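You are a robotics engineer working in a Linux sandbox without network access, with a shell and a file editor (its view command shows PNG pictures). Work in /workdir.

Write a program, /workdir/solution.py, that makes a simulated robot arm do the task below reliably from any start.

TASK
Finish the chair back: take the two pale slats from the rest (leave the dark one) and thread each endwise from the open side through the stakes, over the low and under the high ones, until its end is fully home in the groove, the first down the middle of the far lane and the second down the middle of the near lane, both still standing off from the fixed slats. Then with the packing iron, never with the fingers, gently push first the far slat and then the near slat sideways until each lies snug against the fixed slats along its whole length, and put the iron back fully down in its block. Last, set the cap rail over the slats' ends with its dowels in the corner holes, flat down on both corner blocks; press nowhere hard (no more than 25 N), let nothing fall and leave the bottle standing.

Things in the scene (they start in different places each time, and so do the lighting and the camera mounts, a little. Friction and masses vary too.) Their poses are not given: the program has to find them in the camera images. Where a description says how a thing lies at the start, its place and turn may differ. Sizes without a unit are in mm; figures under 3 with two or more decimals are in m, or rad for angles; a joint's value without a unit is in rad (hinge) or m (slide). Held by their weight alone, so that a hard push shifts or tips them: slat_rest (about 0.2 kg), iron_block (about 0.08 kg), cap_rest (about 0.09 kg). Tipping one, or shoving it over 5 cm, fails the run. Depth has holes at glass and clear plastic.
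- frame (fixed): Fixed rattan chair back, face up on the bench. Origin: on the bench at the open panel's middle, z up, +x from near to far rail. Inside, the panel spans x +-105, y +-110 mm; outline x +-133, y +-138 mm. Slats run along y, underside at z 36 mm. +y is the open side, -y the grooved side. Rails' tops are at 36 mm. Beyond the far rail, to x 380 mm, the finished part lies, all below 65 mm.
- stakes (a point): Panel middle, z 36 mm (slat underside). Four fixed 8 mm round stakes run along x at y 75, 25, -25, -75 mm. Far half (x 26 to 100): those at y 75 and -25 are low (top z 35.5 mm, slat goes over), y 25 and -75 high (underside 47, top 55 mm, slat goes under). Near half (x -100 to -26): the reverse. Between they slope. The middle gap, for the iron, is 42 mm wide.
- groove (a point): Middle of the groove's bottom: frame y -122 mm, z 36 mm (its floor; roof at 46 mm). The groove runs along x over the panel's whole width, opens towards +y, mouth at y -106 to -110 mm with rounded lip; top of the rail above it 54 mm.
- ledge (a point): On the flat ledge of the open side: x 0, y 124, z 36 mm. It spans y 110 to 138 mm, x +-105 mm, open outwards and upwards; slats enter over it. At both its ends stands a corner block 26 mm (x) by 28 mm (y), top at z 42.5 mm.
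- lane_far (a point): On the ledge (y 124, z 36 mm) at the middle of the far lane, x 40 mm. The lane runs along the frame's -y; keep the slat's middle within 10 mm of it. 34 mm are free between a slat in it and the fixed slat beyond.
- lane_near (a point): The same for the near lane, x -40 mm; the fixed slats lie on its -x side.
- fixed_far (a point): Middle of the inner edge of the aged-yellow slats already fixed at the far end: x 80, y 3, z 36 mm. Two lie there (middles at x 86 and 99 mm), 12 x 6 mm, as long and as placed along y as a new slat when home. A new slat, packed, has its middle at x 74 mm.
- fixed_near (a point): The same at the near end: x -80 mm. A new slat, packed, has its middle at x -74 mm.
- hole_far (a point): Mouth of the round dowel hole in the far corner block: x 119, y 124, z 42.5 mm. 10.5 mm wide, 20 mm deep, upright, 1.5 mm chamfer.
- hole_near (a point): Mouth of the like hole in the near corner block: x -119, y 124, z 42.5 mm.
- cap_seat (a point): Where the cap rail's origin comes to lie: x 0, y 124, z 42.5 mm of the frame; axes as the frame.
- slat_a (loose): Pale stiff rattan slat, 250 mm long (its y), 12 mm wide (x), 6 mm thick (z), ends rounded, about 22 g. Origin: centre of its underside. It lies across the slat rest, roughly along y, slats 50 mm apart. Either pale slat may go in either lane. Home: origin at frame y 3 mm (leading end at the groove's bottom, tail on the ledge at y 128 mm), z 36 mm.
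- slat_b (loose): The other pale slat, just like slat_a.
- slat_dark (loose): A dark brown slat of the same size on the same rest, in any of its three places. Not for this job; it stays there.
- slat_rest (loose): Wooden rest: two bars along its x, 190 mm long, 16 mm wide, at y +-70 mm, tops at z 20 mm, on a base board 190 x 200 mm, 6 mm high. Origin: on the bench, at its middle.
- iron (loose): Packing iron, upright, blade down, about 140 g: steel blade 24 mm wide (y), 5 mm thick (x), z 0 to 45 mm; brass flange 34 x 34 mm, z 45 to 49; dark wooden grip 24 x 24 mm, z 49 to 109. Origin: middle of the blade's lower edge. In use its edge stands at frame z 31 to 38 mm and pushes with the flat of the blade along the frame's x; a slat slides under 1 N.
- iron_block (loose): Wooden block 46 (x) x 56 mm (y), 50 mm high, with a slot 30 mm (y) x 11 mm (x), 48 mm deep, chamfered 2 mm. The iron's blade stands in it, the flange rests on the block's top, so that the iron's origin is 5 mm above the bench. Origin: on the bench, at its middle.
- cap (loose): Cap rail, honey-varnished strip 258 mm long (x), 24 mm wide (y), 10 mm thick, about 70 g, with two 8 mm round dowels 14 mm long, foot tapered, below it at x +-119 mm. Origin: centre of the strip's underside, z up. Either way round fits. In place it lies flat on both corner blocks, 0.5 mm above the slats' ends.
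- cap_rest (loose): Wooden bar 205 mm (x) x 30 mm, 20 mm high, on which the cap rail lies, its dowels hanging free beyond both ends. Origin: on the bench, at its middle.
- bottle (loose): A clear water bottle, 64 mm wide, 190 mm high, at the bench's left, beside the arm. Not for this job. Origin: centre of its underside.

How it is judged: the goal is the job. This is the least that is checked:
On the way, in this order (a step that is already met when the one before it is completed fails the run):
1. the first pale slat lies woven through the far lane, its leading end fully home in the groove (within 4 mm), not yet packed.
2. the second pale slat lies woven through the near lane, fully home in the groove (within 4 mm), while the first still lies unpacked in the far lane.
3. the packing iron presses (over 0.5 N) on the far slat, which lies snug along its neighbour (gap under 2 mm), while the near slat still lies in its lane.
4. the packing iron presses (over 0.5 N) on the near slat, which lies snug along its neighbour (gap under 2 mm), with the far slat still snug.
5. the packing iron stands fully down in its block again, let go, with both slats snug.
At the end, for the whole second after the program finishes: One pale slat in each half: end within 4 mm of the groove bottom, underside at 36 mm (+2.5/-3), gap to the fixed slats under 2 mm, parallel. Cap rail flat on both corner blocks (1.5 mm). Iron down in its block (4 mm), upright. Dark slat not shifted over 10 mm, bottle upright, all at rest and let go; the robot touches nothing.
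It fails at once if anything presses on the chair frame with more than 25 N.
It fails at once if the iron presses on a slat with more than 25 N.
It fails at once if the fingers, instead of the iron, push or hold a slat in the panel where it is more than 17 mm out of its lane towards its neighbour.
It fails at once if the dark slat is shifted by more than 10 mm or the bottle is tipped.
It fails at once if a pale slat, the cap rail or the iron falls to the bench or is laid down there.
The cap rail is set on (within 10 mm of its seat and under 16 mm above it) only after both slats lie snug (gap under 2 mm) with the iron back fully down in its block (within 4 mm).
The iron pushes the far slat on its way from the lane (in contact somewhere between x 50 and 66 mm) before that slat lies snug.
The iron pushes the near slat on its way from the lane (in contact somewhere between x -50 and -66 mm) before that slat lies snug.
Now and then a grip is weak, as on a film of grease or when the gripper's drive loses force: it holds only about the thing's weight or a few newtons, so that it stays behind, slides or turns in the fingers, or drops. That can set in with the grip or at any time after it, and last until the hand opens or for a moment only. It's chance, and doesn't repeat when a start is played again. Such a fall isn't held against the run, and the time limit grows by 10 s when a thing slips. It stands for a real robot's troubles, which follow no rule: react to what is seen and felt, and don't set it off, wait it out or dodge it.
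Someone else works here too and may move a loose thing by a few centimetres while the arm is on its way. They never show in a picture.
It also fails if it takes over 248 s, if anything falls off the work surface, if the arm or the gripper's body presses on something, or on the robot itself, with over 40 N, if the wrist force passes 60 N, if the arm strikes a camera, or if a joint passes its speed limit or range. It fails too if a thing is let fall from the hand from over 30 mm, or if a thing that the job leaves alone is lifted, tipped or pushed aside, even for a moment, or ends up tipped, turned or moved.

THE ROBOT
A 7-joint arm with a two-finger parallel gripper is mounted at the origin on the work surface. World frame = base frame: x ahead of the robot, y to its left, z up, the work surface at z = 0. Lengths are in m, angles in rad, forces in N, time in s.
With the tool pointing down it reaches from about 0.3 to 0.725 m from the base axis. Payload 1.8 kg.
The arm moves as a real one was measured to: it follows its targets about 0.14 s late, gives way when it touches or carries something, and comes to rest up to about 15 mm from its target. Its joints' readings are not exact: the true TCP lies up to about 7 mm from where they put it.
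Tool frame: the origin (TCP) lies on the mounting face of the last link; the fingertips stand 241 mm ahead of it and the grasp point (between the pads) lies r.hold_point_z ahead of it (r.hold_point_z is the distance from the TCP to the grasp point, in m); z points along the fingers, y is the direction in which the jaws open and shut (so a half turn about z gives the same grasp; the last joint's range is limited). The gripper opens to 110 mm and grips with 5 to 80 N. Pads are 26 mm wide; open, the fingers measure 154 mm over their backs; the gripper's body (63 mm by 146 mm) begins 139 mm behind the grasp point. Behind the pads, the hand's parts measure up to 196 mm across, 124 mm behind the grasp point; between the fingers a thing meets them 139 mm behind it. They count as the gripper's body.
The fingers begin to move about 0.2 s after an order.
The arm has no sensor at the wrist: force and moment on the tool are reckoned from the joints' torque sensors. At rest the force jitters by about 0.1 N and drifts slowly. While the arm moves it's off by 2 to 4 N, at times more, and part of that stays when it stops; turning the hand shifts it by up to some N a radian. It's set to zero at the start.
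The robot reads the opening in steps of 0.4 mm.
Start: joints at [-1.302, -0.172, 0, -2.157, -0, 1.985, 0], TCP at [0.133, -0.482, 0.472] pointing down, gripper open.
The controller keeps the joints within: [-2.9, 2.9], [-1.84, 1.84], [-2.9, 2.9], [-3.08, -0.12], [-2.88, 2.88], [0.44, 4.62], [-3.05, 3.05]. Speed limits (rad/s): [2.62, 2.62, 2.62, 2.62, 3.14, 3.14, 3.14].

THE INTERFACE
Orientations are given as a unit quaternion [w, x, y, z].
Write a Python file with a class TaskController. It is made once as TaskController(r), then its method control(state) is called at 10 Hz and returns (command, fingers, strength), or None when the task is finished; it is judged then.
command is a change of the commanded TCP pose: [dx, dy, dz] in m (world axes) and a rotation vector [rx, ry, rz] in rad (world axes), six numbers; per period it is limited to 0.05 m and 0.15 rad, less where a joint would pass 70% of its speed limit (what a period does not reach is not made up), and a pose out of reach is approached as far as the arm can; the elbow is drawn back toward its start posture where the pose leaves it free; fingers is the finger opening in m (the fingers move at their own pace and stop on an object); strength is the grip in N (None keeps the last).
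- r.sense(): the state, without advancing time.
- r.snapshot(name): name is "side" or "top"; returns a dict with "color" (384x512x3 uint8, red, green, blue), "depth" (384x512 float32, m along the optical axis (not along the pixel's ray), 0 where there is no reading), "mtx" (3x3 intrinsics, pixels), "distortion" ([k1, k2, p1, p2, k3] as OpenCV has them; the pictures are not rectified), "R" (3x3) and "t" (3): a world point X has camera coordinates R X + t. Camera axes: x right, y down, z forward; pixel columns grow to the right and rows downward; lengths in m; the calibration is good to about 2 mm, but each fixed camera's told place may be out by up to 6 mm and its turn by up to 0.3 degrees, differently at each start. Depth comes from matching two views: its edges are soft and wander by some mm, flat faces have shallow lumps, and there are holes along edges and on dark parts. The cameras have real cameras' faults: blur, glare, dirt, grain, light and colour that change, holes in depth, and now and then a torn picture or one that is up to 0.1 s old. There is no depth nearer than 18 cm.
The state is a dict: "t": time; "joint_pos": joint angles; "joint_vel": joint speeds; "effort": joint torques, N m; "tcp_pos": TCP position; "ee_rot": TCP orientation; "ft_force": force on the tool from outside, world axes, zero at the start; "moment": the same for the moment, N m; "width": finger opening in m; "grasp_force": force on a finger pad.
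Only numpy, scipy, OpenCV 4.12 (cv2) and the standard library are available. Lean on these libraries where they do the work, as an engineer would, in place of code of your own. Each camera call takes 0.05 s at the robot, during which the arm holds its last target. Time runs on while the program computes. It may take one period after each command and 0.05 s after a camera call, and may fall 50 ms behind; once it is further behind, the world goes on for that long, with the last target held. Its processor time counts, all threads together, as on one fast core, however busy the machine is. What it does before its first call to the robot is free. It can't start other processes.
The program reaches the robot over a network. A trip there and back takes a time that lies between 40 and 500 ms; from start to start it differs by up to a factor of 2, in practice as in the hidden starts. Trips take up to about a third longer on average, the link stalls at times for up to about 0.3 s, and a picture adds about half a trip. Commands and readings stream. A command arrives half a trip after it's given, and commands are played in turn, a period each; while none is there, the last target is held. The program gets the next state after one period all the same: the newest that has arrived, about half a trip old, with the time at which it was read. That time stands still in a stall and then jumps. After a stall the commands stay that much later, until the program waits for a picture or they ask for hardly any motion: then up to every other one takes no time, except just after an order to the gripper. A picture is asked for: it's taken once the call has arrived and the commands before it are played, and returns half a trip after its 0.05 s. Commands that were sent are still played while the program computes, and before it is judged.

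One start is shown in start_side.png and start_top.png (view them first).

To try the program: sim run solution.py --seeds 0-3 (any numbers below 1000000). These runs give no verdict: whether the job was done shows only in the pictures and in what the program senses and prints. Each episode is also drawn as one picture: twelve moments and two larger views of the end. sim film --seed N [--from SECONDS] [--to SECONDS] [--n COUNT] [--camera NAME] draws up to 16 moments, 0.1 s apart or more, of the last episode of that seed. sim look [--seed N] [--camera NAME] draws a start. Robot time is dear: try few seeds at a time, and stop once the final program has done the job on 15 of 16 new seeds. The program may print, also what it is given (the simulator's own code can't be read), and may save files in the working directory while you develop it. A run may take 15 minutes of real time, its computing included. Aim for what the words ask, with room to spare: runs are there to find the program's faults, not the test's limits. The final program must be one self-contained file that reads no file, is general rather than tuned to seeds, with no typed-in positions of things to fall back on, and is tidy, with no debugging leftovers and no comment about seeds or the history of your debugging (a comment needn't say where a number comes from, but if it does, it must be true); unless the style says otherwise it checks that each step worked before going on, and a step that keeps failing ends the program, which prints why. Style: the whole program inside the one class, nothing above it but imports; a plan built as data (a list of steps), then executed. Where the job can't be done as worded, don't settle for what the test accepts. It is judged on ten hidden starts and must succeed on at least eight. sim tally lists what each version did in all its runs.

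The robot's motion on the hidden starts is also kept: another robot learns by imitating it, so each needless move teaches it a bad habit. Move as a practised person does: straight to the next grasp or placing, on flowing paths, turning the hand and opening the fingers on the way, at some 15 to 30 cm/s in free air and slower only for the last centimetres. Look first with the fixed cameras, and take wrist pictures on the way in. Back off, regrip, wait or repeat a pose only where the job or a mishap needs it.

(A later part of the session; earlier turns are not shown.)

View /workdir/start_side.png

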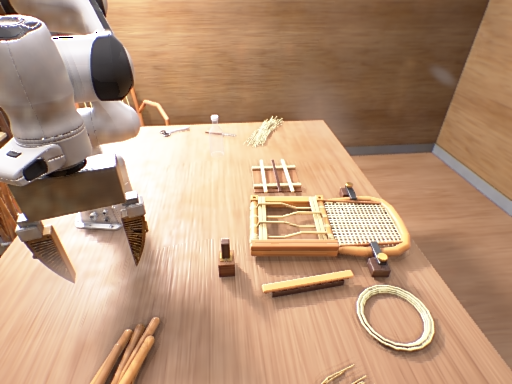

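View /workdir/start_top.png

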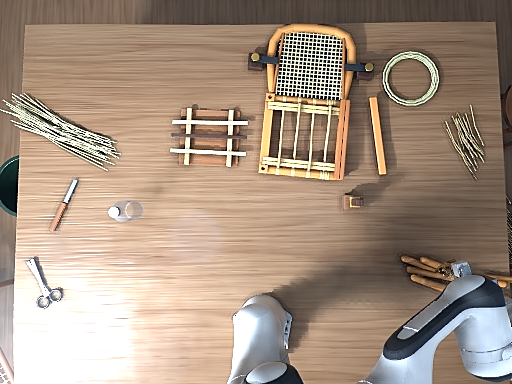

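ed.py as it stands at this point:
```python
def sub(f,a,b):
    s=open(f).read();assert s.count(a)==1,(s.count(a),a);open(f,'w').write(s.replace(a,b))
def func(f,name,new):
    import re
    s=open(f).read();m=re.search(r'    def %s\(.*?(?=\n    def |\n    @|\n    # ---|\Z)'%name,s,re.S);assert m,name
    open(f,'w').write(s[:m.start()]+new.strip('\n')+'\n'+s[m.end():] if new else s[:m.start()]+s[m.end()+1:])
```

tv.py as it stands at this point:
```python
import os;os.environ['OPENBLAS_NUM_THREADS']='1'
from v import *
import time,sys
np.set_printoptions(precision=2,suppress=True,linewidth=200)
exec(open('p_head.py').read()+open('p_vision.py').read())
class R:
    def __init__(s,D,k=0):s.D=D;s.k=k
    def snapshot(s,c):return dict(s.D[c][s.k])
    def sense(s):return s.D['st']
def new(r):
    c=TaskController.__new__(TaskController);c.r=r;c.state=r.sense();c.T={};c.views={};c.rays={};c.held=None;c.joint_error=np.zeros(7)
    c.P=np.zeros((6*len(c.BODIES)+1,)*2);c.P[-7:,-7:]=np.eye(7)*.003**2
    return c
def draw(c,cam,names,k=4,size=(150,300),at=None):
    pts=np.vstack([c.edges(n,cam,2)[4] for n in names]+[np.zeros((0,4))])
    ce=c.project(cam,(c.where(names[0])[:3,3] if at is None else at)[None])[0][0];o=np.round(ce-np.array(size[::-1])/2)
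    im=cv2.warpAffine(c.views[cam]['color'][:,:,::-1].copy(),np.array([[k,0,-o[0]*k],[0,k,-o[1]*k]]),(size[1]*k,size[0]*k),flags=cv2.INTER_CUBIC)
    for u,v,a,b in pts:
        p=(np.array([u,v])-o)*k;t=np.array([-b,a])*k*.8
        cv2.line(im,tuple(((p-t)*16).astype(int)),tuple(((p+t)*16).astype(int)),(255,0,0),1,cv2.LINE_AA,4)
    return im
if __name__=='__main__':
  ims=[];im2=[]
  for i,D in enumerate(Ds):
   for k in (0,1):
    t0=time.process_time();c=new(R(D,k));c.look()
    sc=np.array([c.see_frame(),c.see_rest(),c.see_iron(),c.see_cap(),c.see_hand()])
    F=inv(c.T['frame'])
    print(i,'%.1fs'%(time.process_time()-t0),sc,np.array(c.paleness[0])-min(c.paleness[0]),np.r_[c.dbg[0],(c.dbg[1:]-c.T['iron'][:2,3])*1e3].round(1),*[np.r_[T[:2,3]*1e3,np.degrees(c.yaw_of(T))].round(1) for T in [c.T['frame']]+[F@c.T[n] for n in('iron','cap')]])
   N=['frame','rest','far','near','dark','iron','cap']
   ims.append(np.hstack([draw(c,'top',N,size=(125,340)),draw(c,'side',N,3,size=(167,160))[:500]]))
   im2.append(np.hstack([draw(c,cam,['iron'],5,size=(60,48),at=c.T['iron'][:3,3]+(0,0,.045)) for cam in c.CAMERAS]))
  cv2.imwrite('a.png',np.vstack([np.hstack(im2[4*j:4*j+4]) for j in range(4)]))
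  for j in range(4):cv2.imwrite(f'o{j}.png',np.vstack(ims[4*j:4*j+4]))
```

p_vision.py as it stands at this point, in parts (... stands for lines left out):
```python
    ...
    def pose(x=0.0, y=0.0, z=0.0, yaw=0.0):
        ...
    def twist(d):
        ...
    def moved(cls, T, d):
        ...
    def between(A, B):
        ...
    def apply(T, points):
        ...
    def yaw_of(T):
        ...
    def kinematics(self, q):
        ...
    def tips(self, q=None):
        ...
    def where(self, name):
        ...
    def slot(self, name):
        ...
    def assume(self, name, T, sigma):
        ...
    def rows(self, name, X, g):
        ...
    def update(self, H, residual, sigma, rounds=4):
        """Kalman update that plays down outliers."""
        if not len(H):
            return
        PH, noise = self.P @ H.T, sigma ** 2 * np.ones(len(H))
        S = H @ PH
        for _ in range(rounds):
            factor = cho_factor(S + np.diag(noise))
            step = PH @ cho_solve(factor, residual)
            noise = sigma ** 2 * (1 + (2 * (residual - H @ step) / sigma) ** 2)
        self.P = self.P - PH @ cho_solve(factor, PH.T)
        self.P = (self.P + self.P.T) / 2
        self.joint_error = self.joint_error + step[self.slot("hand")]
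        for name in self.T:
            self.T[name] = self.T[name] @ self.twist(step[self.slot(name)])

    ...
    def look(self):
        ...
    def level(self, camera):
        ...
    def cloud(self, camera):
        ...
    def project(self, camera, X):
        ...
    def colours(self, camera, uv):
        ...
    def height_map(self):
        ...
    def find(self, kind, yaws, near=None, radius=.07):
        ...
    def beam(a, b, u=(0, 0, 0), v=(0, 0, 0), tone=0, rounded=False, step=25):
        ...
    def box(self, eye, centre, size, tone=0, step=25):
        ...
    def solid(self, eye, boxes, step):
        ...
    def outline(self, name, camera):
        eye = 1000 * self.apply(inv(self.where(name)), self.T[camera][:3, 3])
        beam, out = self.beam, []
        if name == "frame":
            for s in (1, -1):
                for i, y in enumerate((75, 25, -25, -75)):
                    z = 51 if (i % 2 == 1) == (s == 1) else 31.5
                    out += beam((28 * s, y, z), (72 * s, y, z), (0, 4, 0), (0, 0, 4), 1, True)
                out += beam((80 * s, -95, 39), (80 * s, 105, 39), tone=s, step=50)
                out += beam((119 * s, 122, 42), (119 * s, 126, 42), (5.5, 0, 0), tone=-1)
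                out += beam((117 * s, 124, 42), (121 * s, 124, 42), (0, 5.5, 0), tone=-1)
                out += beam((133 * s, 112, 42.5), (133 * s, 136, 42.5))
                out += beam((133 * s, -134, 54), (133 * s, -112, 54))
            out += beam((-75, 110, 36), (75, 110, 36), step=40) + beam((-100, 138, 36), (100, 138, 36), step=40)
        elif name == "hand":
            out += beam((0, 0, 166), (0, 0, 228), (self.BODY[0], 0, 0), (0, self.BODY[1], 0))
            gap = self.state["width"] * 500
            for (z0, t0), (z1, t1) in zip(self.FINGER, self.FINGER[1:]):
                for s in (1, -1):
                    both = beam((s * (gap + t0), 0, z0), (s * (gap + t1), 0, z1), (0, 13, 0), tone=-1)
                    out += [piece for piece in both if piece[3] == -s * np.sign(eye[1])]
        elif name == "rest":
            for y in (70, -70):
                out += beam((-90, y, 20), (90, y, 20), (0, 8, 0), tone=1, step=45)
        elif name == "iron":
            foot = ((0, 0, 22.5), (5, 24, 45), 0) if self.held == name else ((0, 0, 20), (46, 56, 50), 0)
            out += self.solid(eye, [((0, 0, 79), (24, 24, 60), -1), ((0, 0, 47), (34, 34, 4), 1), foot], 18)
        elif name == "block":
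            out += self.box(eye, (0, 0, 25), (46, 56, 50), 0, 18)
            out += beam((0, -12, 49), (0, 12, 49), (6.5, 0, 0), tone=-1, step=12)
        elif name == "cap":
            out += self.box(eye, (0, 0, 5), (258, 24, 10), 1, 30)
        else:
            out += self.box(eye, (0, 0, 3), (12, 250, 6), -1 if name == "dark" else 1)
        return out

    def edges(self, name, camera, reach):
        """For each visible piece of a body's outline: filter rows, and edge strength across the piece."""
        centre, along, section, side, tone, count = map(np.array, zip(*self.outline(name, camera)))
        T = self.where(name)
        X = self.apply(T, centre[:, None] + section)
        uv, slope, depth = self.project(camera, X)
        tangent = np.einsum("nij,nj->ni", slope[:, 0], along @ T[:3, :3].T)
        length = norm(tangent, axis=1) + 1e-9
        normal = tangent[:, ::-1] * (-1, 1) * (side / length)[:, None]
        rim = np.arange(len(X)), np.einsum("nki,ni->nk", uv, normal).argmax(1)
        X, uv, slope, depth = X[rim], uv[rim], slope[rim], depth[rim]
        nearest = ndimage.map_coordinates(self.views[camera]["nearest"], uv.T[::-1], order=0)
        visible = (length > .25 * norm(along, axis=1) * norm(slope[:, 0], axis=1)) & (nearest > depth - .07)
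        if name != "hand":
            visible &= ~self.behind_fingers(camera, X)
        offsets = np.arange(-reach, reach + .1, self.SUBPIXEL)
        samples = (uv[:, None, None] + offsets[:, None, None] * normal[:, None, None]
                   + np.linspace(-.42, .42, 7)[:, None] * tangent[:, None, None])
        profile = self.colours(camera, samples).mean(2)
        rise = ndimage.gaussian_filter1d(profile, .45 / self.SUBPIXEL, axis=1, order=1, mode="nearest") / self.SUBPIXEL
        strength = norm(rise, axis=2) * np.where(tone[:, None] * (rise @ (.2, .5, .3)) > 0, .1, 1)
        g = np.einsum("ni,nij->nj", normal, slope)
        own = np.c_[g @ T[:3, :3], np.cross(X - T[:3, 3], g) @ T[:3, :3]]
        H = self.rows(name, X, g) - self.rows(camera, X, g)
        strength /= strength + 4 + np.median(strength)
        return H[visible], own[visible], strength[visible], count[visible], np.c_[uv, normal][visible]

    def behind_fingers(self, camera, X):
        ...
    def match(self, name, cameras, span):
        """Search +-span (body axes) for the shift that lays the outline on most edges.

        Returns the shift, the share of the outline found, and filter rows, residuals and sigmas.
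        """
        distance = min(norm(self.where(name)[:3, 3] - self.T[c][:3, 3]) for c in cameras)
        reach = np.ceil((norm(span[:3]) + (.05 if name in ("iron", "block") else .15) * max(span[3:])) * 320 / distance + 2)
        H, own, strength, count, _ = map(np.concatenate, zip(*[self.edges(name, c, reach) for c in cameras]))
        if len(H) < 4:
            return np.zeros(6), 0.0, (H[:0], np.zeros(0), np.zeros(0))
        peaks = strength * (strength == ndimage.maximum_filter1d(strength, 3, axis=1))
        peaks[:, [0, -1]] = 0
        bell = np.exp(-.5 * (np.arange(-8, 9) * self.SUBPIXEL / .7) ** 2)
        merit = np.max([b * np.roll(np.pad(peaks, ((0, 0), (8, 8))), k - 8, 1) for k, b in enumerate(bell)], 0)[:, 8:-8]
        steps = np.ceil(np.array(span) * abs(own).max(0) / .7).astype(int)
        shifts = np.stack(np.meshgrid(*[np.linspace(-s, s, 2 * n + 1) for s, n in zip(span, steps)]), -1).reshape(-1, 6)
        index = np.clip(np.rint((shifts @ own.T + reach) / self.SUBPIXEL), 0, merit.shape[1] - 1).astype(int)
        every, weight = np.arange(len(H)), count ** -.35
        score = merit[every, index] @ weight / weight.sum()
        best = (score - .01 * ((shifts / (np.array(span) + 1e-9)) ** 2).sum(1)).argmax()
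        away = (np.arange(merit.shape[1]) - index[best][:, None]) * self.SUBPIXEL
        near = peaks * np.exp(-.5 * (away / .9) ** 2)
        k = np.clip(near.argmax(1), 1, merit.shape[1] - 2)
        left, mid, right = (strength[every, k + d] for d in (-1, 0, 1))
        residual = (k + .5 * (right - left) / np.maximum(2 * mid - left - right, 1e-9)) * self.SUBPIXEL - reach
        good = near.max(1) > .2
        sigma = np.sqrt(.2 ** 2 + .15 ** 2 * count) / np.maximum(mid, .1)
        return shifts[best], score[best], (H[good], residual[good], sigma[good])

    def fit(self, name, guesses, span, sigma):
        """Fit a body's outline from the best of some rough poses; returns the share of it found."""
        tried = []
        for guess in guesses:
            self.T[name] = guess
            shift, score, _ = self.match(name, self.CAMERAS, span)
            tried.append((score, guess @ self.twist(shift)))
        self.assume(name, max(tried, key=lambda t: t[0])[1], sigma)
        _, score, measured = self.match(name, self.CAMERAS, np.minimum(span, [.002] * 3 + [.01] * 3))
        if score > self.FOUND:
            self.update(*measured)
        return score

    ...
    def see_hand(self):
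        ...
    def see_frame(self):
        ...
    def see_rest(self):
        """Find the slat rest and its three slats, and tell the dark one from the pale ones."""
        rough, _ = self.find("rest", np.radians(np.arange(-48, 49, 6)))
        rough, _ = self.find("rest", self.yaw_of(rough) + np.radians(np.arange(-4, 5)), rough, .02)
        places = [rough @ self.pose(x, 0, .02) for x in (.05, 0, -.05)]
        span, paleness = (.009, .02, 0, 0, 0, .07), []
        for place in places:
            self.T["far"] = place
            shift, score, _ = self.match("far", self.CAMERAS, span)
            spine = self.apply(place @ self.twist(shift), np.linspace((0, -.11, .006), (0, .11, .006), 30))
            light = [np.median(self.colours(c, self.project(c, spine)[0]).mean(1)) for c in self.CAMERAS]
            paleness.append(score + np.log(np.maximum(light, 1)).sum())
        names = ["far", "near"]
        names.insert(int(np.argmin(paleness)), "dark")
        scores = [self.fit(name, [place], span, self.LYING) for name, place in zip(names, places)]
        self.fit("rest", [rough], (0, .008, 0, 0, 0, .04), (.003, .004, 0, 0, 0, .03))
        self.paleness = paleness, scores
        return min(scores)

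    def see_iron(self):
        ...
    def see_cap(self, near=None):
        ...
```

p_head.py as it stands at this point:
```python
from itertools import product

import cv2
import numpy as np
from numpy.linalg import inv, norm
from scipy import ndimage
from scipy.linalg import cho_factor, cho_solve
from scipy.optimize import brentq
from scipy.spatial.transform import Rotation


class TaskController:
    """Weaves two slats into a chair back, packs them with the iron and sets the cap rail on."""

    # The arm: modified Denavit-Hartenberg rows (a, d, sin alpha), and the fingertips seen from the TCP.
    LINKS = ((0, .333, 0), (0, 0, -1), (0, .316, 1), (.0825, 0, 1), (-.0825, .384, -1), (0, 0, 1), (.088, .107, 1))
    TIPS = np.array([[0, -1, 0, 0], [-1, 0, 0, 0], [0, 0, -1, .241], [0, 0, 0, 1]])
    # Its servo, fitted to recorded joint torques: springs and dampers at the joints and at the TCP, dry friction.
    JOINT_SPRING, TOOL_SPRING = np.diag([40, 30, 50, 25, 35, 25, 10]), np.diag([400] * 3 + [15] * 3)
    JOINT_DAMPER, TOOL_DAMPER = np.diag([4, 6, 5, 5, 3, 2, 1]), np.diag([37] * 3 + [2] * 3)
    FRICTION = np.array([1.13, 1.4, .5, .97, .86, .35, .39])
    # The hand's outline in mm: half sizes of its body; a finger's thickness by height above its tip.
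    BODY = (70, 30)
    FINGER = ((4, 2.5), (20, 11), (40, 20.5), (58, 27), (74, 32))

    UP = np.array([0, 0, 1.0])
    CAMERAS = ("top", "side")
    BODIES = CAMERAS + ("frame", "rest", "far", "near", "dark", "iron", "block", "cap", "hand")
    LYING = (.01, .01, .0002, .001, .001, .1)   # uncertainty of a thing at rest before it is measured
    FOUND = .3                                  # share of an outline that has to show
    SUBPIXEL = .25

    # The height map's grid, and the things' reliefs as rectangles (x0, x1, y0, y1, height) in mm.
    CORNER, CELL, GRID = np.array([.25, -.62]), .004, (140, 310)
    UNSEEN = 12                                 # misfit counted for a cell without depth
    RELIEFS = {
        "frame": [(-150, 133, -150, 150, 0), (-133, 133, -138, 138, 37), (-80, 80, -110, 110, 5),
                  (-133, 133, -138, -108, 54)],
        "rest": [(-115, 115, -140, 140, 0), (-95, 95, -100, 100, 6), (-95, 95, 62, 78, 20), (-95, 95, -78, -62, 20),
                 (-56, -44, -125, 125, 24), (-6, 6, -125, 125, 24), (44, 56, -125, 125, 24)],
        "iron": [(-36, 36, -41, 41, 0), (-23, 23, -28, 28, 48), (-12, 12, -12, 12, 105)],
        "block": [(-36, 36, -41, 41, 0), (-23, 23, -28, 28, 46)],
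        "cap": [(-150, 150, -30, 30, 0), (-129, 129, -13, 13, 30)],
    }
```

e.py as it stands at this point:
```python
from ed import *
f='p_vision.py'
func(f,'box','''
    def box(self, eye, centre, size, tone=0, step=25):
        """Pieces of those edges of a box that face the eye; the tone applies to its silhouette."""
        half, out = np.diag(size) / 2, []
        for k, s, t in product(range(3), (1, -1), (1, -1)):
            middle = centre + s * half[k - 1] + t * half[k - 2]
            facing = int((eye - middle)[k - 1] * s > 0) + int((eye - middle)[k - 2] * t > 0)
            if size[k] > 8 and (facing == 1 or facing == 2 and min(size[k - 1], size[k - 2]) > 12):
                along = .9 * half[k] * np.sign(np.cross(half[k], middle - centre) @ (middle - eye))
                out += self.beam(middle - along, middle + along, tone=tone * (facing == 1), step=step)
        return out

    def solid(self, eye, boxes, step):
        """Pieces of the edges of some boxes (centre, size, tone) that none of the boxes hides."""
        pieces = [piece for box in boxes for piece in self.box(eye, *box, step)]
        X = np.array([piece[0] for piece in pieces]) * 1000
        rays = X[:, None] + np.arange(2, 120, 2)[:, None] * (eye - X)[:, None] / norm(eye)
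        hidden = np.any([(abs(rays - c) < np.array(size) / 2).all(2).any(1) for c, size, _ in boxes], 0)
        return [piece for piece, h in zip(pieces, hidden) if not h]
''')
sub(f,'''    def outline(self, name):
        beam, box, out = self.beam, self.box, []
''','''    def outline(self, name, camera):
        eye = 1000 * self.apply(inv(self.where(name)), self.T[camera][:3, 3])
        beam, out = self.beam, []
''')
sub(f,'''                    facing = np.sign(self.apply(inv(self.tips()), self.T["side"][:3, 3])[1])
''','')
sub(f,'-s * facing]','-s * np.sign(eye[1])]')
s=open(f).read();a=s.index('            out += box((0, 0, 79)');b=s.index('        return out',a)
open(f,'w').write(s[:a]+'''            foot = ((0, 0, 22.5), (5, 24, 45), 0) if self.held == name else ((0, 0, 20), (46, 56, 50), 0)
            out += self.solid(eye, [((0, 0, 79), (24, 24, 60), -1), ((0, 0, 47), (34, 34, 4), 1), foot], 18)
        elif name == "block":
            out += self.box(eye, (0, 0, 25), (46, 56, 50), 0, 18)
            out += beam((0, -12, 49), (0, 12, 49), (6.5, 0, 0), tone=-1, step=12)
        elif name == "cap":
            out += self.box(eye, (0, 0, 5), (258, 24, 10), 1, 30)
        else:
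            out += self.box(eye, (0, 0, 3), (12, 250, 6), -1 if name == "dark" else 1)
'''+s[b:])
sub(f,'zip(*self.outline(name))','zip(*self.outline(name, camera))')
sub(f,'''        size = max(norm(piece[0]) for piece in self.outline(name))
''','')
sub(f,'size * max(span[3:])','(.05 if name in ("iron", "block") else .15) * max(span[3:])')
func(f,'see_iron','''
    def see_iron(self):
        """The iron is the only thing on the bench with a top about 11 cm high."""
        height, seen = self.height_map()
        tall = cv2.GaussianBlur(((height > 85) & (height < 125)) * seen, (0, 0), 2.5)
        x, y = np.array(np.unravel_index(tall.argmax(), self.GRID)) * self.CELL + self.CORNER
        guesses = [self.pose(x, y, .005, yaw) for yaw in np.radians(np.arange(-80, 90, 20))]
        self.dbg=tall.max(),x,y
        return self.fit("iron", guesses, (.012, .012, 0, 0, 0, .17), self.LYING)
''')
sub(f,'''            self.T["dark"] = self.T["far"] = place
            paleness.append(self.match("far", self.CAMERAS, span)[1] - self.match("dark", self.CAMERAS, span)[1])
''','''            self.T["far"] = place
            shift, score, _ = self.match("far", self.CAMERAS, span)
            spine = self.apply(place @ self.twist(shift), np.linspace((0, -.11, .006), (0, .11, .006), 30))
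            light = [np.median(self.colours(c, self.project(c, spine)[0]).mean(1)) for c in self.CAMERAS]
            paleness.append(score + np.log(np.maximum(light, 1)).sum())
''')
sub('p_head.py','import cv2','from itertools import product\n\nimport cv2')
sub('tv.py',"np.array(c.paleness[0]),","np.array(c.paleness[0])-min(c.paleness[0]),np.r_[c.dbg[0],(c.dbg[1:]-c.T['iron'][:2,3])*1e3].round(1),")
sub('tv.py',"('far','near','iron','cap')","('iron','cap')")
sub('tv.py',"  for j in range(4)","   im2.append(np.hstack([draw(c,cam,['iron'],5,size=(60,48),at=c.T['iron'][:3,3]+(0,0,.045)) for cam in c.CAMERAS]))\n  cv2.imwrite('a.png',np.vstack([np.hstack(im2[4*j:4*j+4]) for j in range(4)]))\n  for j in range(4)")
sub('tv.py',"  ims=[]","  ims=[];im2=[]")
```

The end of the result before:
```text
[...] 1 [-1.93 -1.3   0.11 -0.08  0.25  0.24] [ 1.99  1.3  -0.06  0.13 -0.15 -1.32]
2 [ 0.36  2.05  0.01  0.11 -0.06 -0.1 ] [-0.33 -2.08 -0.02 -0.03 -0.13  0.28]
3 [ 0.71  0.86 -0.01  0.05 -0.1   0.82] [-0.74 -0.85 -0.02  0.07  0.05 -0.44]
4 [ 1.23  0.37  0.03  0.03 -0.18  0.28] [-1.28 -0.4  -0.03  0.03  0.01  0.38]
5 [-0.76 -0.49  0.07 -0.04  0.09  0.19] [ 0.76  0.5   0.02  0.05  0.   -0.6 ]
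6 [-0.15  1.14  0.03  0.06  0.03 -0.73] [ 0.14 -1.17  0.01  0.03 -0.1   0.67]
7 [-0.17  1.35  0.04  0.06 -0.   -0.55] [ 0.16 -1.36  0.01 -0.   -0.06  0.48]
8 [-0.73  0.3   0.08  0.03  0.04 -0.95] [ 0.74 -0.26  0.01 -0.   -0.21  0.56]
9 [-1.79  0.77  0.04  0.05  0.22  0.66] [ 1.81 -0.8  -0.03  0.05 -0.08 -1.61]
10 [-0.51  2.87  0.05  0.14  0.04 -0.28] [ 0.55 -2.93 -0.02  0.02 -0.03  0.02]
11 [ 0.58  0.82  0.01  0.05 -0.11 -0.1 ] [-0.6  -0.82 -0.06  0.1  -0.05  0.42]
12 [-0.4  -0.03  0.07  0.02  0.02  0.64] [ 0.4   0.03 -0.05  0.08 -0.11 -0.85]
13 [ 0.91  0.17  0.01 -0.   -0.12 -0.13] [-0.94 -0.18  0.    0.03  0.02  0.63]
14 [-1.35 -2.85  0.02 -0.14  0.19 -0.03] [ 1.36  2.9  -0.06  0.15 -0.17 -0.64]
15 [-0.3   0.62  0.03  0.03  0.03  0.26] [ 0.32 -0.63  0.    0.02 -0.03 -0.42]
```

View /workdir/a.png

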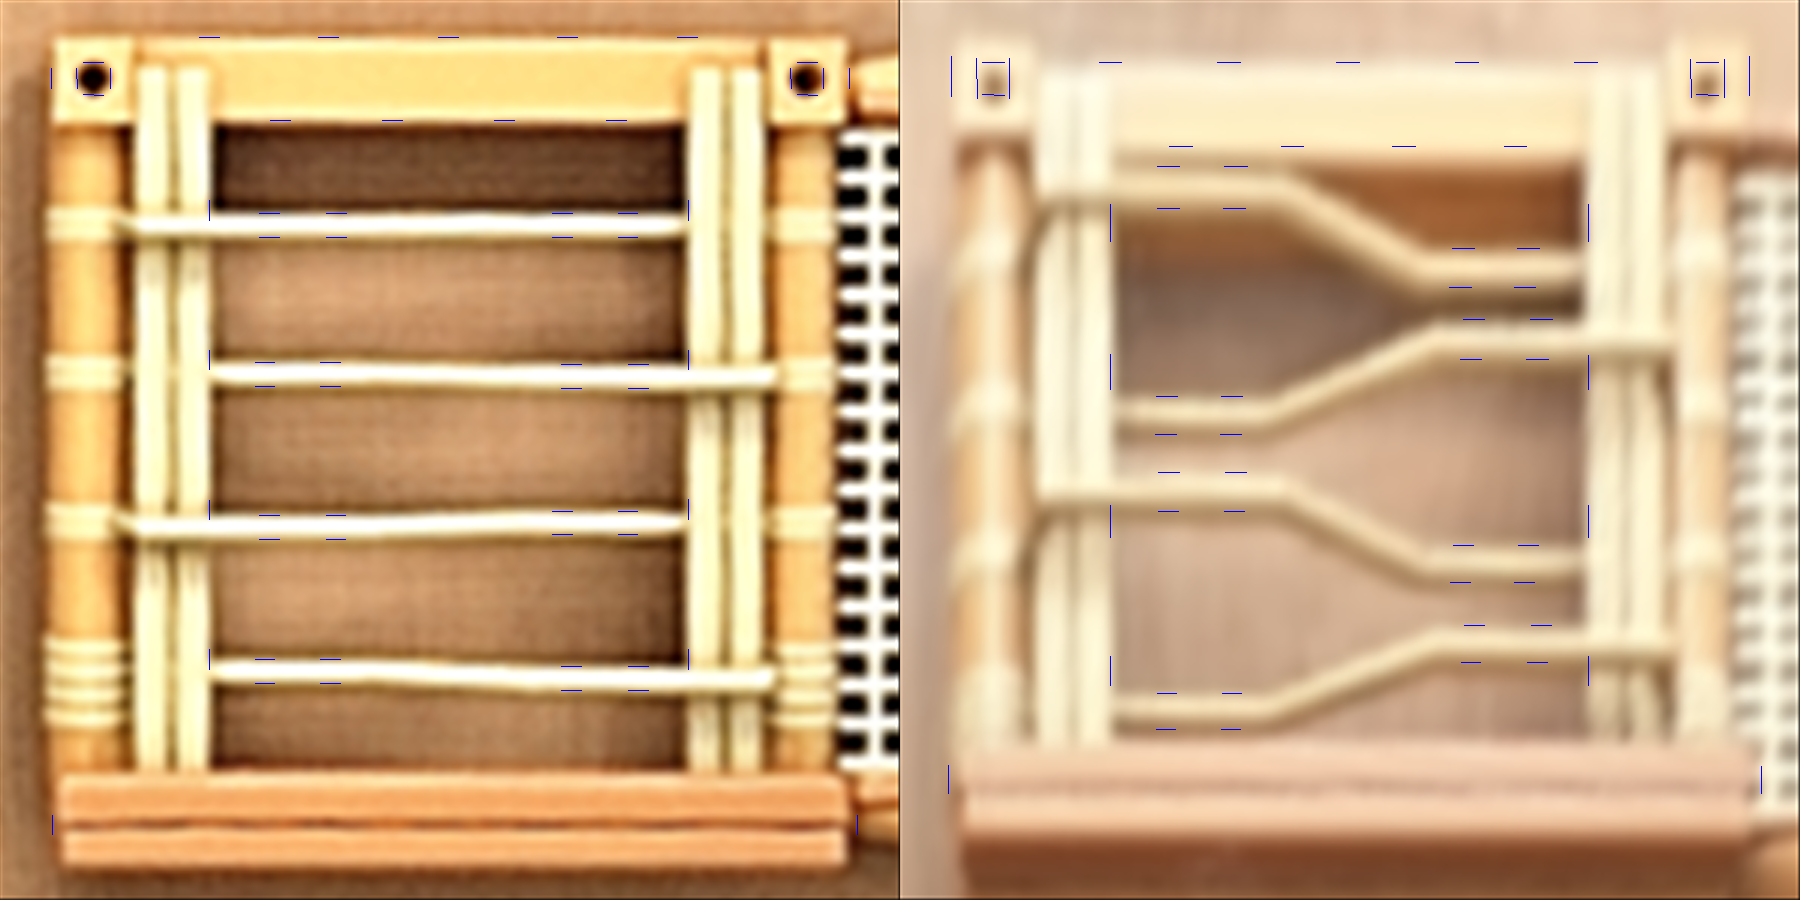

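```bash
cd /workdir; cat > e.py <<'E'
from ed import *
f='p_vision.py'
sub(f,'''            for s in (1, -1):
                for i, y in enumerate''','''            shade = 1.2 if camera == "side" else 0   # from the side, a stake's lower part is dark
            for s in (1, -1):
                for i, y in enumerate''')
sub(f,'z = 51 if (i % 2 == 1) == (s == 1) else 31.5','z = (51 if (i % 2 == 1) == (s == 1) else 31.5) + shade')
sub(f,'''                out += beam((133 * s, 112, 42.5), (133 * s, 136, 42.5))
                out += beam((133 * s, -134, 54), (133 * s, -112, 54))
            out += beam((-75, 110, 36), (75, 110, 36), step=40) + beam((-100, 138, 36), (100, 138, 36), step=40)
''','''                out += beam((92.5 * s, -75, 42), (92.5 * s, 125, 42), (2.5, 0, 0), tone=-1, step=50)
                out += beam((132.5 * s, 112, 42), (132.5 * s, 136, 42))
                out += beam((130.5 * s, -134, 53), (130.5 * s, -112, 53))
            out += beam((-125, -122, 53.5), (125, -122, 53.5), (0, 2.5, 0), (0, 0, 2.5), -1, True, 60)
            out += beam((-75, 110, 35), (75, 110, 35), step=40) + beam((-100, 138, 35.5), (100, 138, 35.5), step=40)
''')
sub(f,'strength /= strength + 4 + np.median(strength)','strength /= strength + 4 + .3 * np.percentile(strength, 90) + np.median(strength)')
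sub(f,'''        H, own, strength, count, _ = map(np.concatenate, zip(*[self.edges(name, c, reach) for c in cameras]))
''','''        seen = [self.edges(name, c, reach) for c in cameras]
        H, own, strength, count, _ = map(np.concatenate, zip(*seen))
''')
s=open(f).read();a=s.index('        score = merit[every, index]');b=s.index('        near = peaks',a)
open(f,'w').write(s[:a]+'''        votes, first = merit[every, index] * weight / weight.sum(), every < len(seen[0][0])
        cost = .005 * ((shifts / (np.array(span) + 1e-9)) ** 2).sum(1)
        # The cameras may still disagree a little, so each has its own shift, at a price for the difference.
        a, b = votes @ first - cost, votes @ ~first - cost
        good = np.unique([np.argsort(v)[-60:] for v in (a, b, a + b)])
        pairs = a[good, None] + b[good] - .035 * squareform(pdist(shifts[good] @ own.T, "sqeuclidean")) / len(H)
        best = good[list(np.unravel_index(pairs.argmax(), pairs.shape))]
        away = (np.arange(merit.shape[1]) - np.where(first, *index[best])[:, None]) * self.SUBPIXEL
'''+s[b:])
sub(f,'''        good = near.max(1) > .2
        sigma = np.sqrt(.2 ** 2 + .15 ** 2 * count) / np.maximum(mid, .1)
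        return shifts[best], score[best], (H[good], residual[good], sigma[good])''','''        hit = near.max(1) > .17
        sigma = np.sqrt(.15 ** 2 + .1 ** 2 * count) / np.maximum(mid, .1)
        return shifts[best].mean(0), pairs.max(), (H[hit], residual[hit], sigma[hit])''')
sub(f,'(2 * (residual - H @ step) / sigma)','((residual - H @ step) / .6)')
sub(f,'[.002] * 3 + [.01] * 3','[.004] * 3 + [.015] * 3')
sub('p_head.py','from scipy.spatial.t','from scipy.spatial.distance import pdist, squareform\nfrom scipy.spatial.t')
sub(f,'''            self.T["far"] = place
''','''            self.T["far"] = self.T["dark"] = place
''')
sub(f,'score + np.log(np.maximum(light, 1)).sum()','score - self.match("dark", self.CAMERAS, span)[1] + np.log(np.maximum(light, 1)).sum()')
sub(f,'for name, place in zip(names, places)]','for name, place in zip(names, places) if name != "dark"]')
sub(f,'min(size[k - 1], size[k - 2]) > 12','min(size[k - 1], size[k - 2]) > 8 and broad')
sub(f,'''            if size[k] > 8 and''','''            broad = min(abs(eye[j]) / norm(eye) * size[i] for i, j in ((k - 1, k - 2), (k - 2, k - 1))) > 5
            if size[k] > 8 and''')
sub(f,'min(size[k - 1], size[k - 2]) > 8 and broad','broad')
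sub('tv.py',"[draw(c,cam,['iron'],5,size=(60,48),at=c.T['iron'][:3,3]+(0,0,.045)) for cam in c.CAMERAS]","[np.vstack([np.rot90(draw(c,'top',['cap'],4,size=(120,50))),draw(c,'side',['cap'],4,size=(50,120))])]")
E
python3 e.py; python3 tv.py
```

View /workdir/a.png

```text
0 0.9s [0.58 0.69 0.52 0.51 0.68] [1.21 1.25 0.  ] [ 0.5  1.7 -0.7] [ 582.8 -128.4   -6.2] [ -25.3 -347.6  -10.1] [  25.2 -236.2  -14.3]
0 0.9s [0.58 0.69 0.52 0.5  0.7 ] [1.22 1.24 0.  ] [ 0.5  1.8 -0.8] [ 582.7 -128.3   -6.2] [ -25.4 -347.6  -10.1] [  25.2 -236.2  -14.2]
1 0.9s [0.55 0.65 0.48 0.44 0.69] [1.33 0.   1.26] [ 0.5  0.4 -3.3] [ 550.9 -100.5    5.7] [-150.  -403.4  -18.6] [ -71.6 -282.3   -4.1]
1 0.9s [0.55 0.64 0.47 0.47 0.69] [1.1  0.   1.05] [ 0.6  4.  -2.8] [ 551.2 -101.     5.7] [-149.9 -403.2  -18.7] [ -71.7 -282.2   -4.3]
2 0.8s [0.52 0.63 0.48 0.49 0.67] [1.18 1.23 0.  ] [0.4 7.  2.8] [538.3 -80.3  -5.2] [ -47.6 -219.7   18.2] [  84.1 -305.3    5.6]
2 0.8s [0.52 0.63 0.47 0.49 0.68] [1.05 1.1  0.  ] [ 0.5  7.7 -1.5] [537.8 -80.4  -5.2] [ -47.8 -219.4   18.3] [  84.1 -305.2    5.5]
3 0.9s [0.58 0.66 0.48 0.48 0.66] [1.36 0.   1.3 ] [ 0.4  3.1 -1.5] [ 590.1 -108.3    1.1] [-128.6 -283.8   14.2] [ -23.2 -206.9    0.4]
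3 0.9s [0.58 0.65 0.48 0.5  0.64] [1.36 0.   1.28] [ 0.4  4.  -2. ] [ 589.1 -107.8    1.1] [-128.6 -283.8   14. ] [ -23.6 -206.9    0.2]
4 0.9s [0.53 0.66 0.49 0.49 0.65] [0.   1.21 1.24] [ 0.5 -1.9 -1.6] [544.4 -68.   -5.3] [  62.4 -334.    25.7] [ -73.3 -198.     6.3]
4 0.8s [0.53 0.67 0.49 0.49 0.66] [0.   1.28 1.31] [ 0.6 -2.  -1.5] [544.5 -68.   -5.3] [  62.4 -334.2   25.5] [ -73.4 -198.1    6.3]
5 0.9s [0.5  0.63 0.53 0.5  0.72] [0.   0.96 0.97] [0.5 0.9 0.3] [ 531.2 -139.4   -2.9] [ -63.9 -284.4   -5.3] [ -85.5 -209.9   -6.3]
5 0.9s [0.51 0.42 0.42 0.51 0.7 ] [0.   0.53 0.42] [ 0.5 -3.   0.7] [ 519.5 -138.2   -3.1] [ -47.2 -285.4   -6.1] [ -85.  -209.4   -6.3]
6 0.9s [0.57 0.64 0.42 0.53 0.66] [1.34 1.35 0.  ] [ 0.3 -1.8 -1.9] [555.3 -75.4  -1.5] [ -98.7 -341.3    6.8] [   3.8 -233.5    0.6]
6 0.9s [0.58 0.64 0.4  0.52 0.65] [1.37 1.37 0.  ] [ 0.3  2.2 -1.5] [555.7 -75.3  -1.5] [ -99.2 -341.8    6.3] [   3.8 -233.6    0.6]
7 0.9s [0.52 0.62 0.54 0.49 0.75] [1.4  0.   1.43] [ 0.4 -1.5 -2.2] [ 537.3 -144.7   -3.3] [-109.8 -352.    -4.8] [  41.3 -206.6    6. ]
7 0.9s [0.53 0.61 0.53 0.48 0.77] [1.44 0.   1.46] [ 0.5  2.6 -2. ] [ 537.2 -144.9   -3.3] [-109.5 -352.    -5. ] [  41.5 -206.5    6.1]
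8 0.9s [0.57 0.67 0.52 0.5  0.74] [1.84 0.   1.83] [ 0.5  0.4 -1.2] [590.5 -46.    3.5] [-136.8 -457.3  -17.7] [ -35.2 -215.3  -15.6]
8 0.9s [0.59 0.67 0.51 0.5  0.72] [2.07 0.   2.04] [ 0.5  0.3 -4.7] [590.7 -46.4   3.4] [-136.4 -457.6  -18. ] [ -35.2 -215.3  -15.5]
9 0.8s [0.47 0.62 0.46 0.47 0.69] [0.8  0.74 0.  ] [ 0.5  2.4 -2. ] [567.2 -72.3   3.4] [-106.6 -388.1   29. ] [ -99.1 -282.6  -22.1]
9 0.8s [0.47 0.62 0.45 0.48 0.69] [0.73 0.65 0.  ] [0.5 2.5 2. ] [567.3 -72.4   3.4] [-107.1 -387.9   27.5] [ -99.2 -282.6  -22.1]
10 0.8s [0.57 0.71 0.52 0.44 0.71] [1.54 0.   1.6 ] [ 0.5  2.2 -0.3] [ 571.1 -133.5   -4.4] [ -55.  -375.4   -2.7] [ -23.8 -288.8   -8.8]
10 0.9s [0.58 0.69 0.5  0.44 0.7 ] [1.53 0.   1.57] [ 0.5  2.4 -0.5] [ 570.8 -133.4   -4.4] [ -54.9 -375.3   -2.3] [ -23.9 -288.8   -8.8]
11 0.8s [0.4  0.51 0.45 0.5  0.66] [0.25 0.21 0.  ] [ 0.5  3.3 -5.4] [550.9 -62.1  -5.9] [ -69.2 -385.6   23.6] [ -10.1 -239.9    8.9]
11 0.8s [0.43 0.5  0.47 0.5  0.64] [0.53 0.55 0.  ] [ 0.5  3.6 -5.1] [567.3 -64.   -5.8] [ -86.1 -385.7   23.4] [ -27.1 -240.     8.9]
12 0.8s [0.59 0.7  0.49 0.5  0.67] [0.   1.43 1.46] [ 0.5 -0.6  1.9] [543.    0.5  -4.1] [   1.4 -411.4  -23. ] [ -29.8 -263.   -11. ]
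12 0.8s [0.59 0.69 0.5  0.48 0.71] [0.   1.47 1.51] [ 0.5 -0.5  2.1] [542.9   0.3  -4.2] [   1.5 -411.4  -23.1] [ -28.3 -263.3  -10.9]
13 0.8s [0.59 0.68 0.47 0.42 0.67] [2.13 2.01 0.  ] [0.6 1.3 2.8] [564.4 -97.   -3. ] [ -99.3 -239.3   22.1] [   1.7 -340.3    5.9]
13 0.9s [0.59 0.68 0.47 0.43 0.67] [2.08 1.99 0.  ] [0.6 0.9 3.2] [565.  -96.9  -3. ] [ -99.5 -239.8   21.9] [   0.6 -340.5    6. ]
14 0.9s [0.45 0.6  0.49 0.51 0.74] [0.68 0.   0.65] [ 0.5  2.3 -2.6] [570.5 -72.6   4.8] [-110.1 -324.7    0.4] [ -53.  -221.     1.2]
14 0.9s [0.45 0.42 0.37 0.48 0.77] [1.41 0.   1.38] [ 0.5  3.8 -4.8] [580.4 -70.8   4.6] [-120.2 -323.9   72.5] [ -53.3 -221.2    1.2]
15 0.8s [0.57 0.69 0.48 0.51 0.64] [1.8  0.   1.74] [ 0.5  4.3 -2. ] [ 556.2 -104.6   -5.7] [  49.8 -322.1   31.9] [ -17.1 -202.6   -1.3]
15 0.9s [0.58 0.69 0.49 0.51 0.65] [1.82 0.   1.77] [ 0.5  0.7 -2.2] [ 555.8 -104.3   -5.7] [  49.9 -322.1   31.6] [ -17.  -202.7   -1.3]
```

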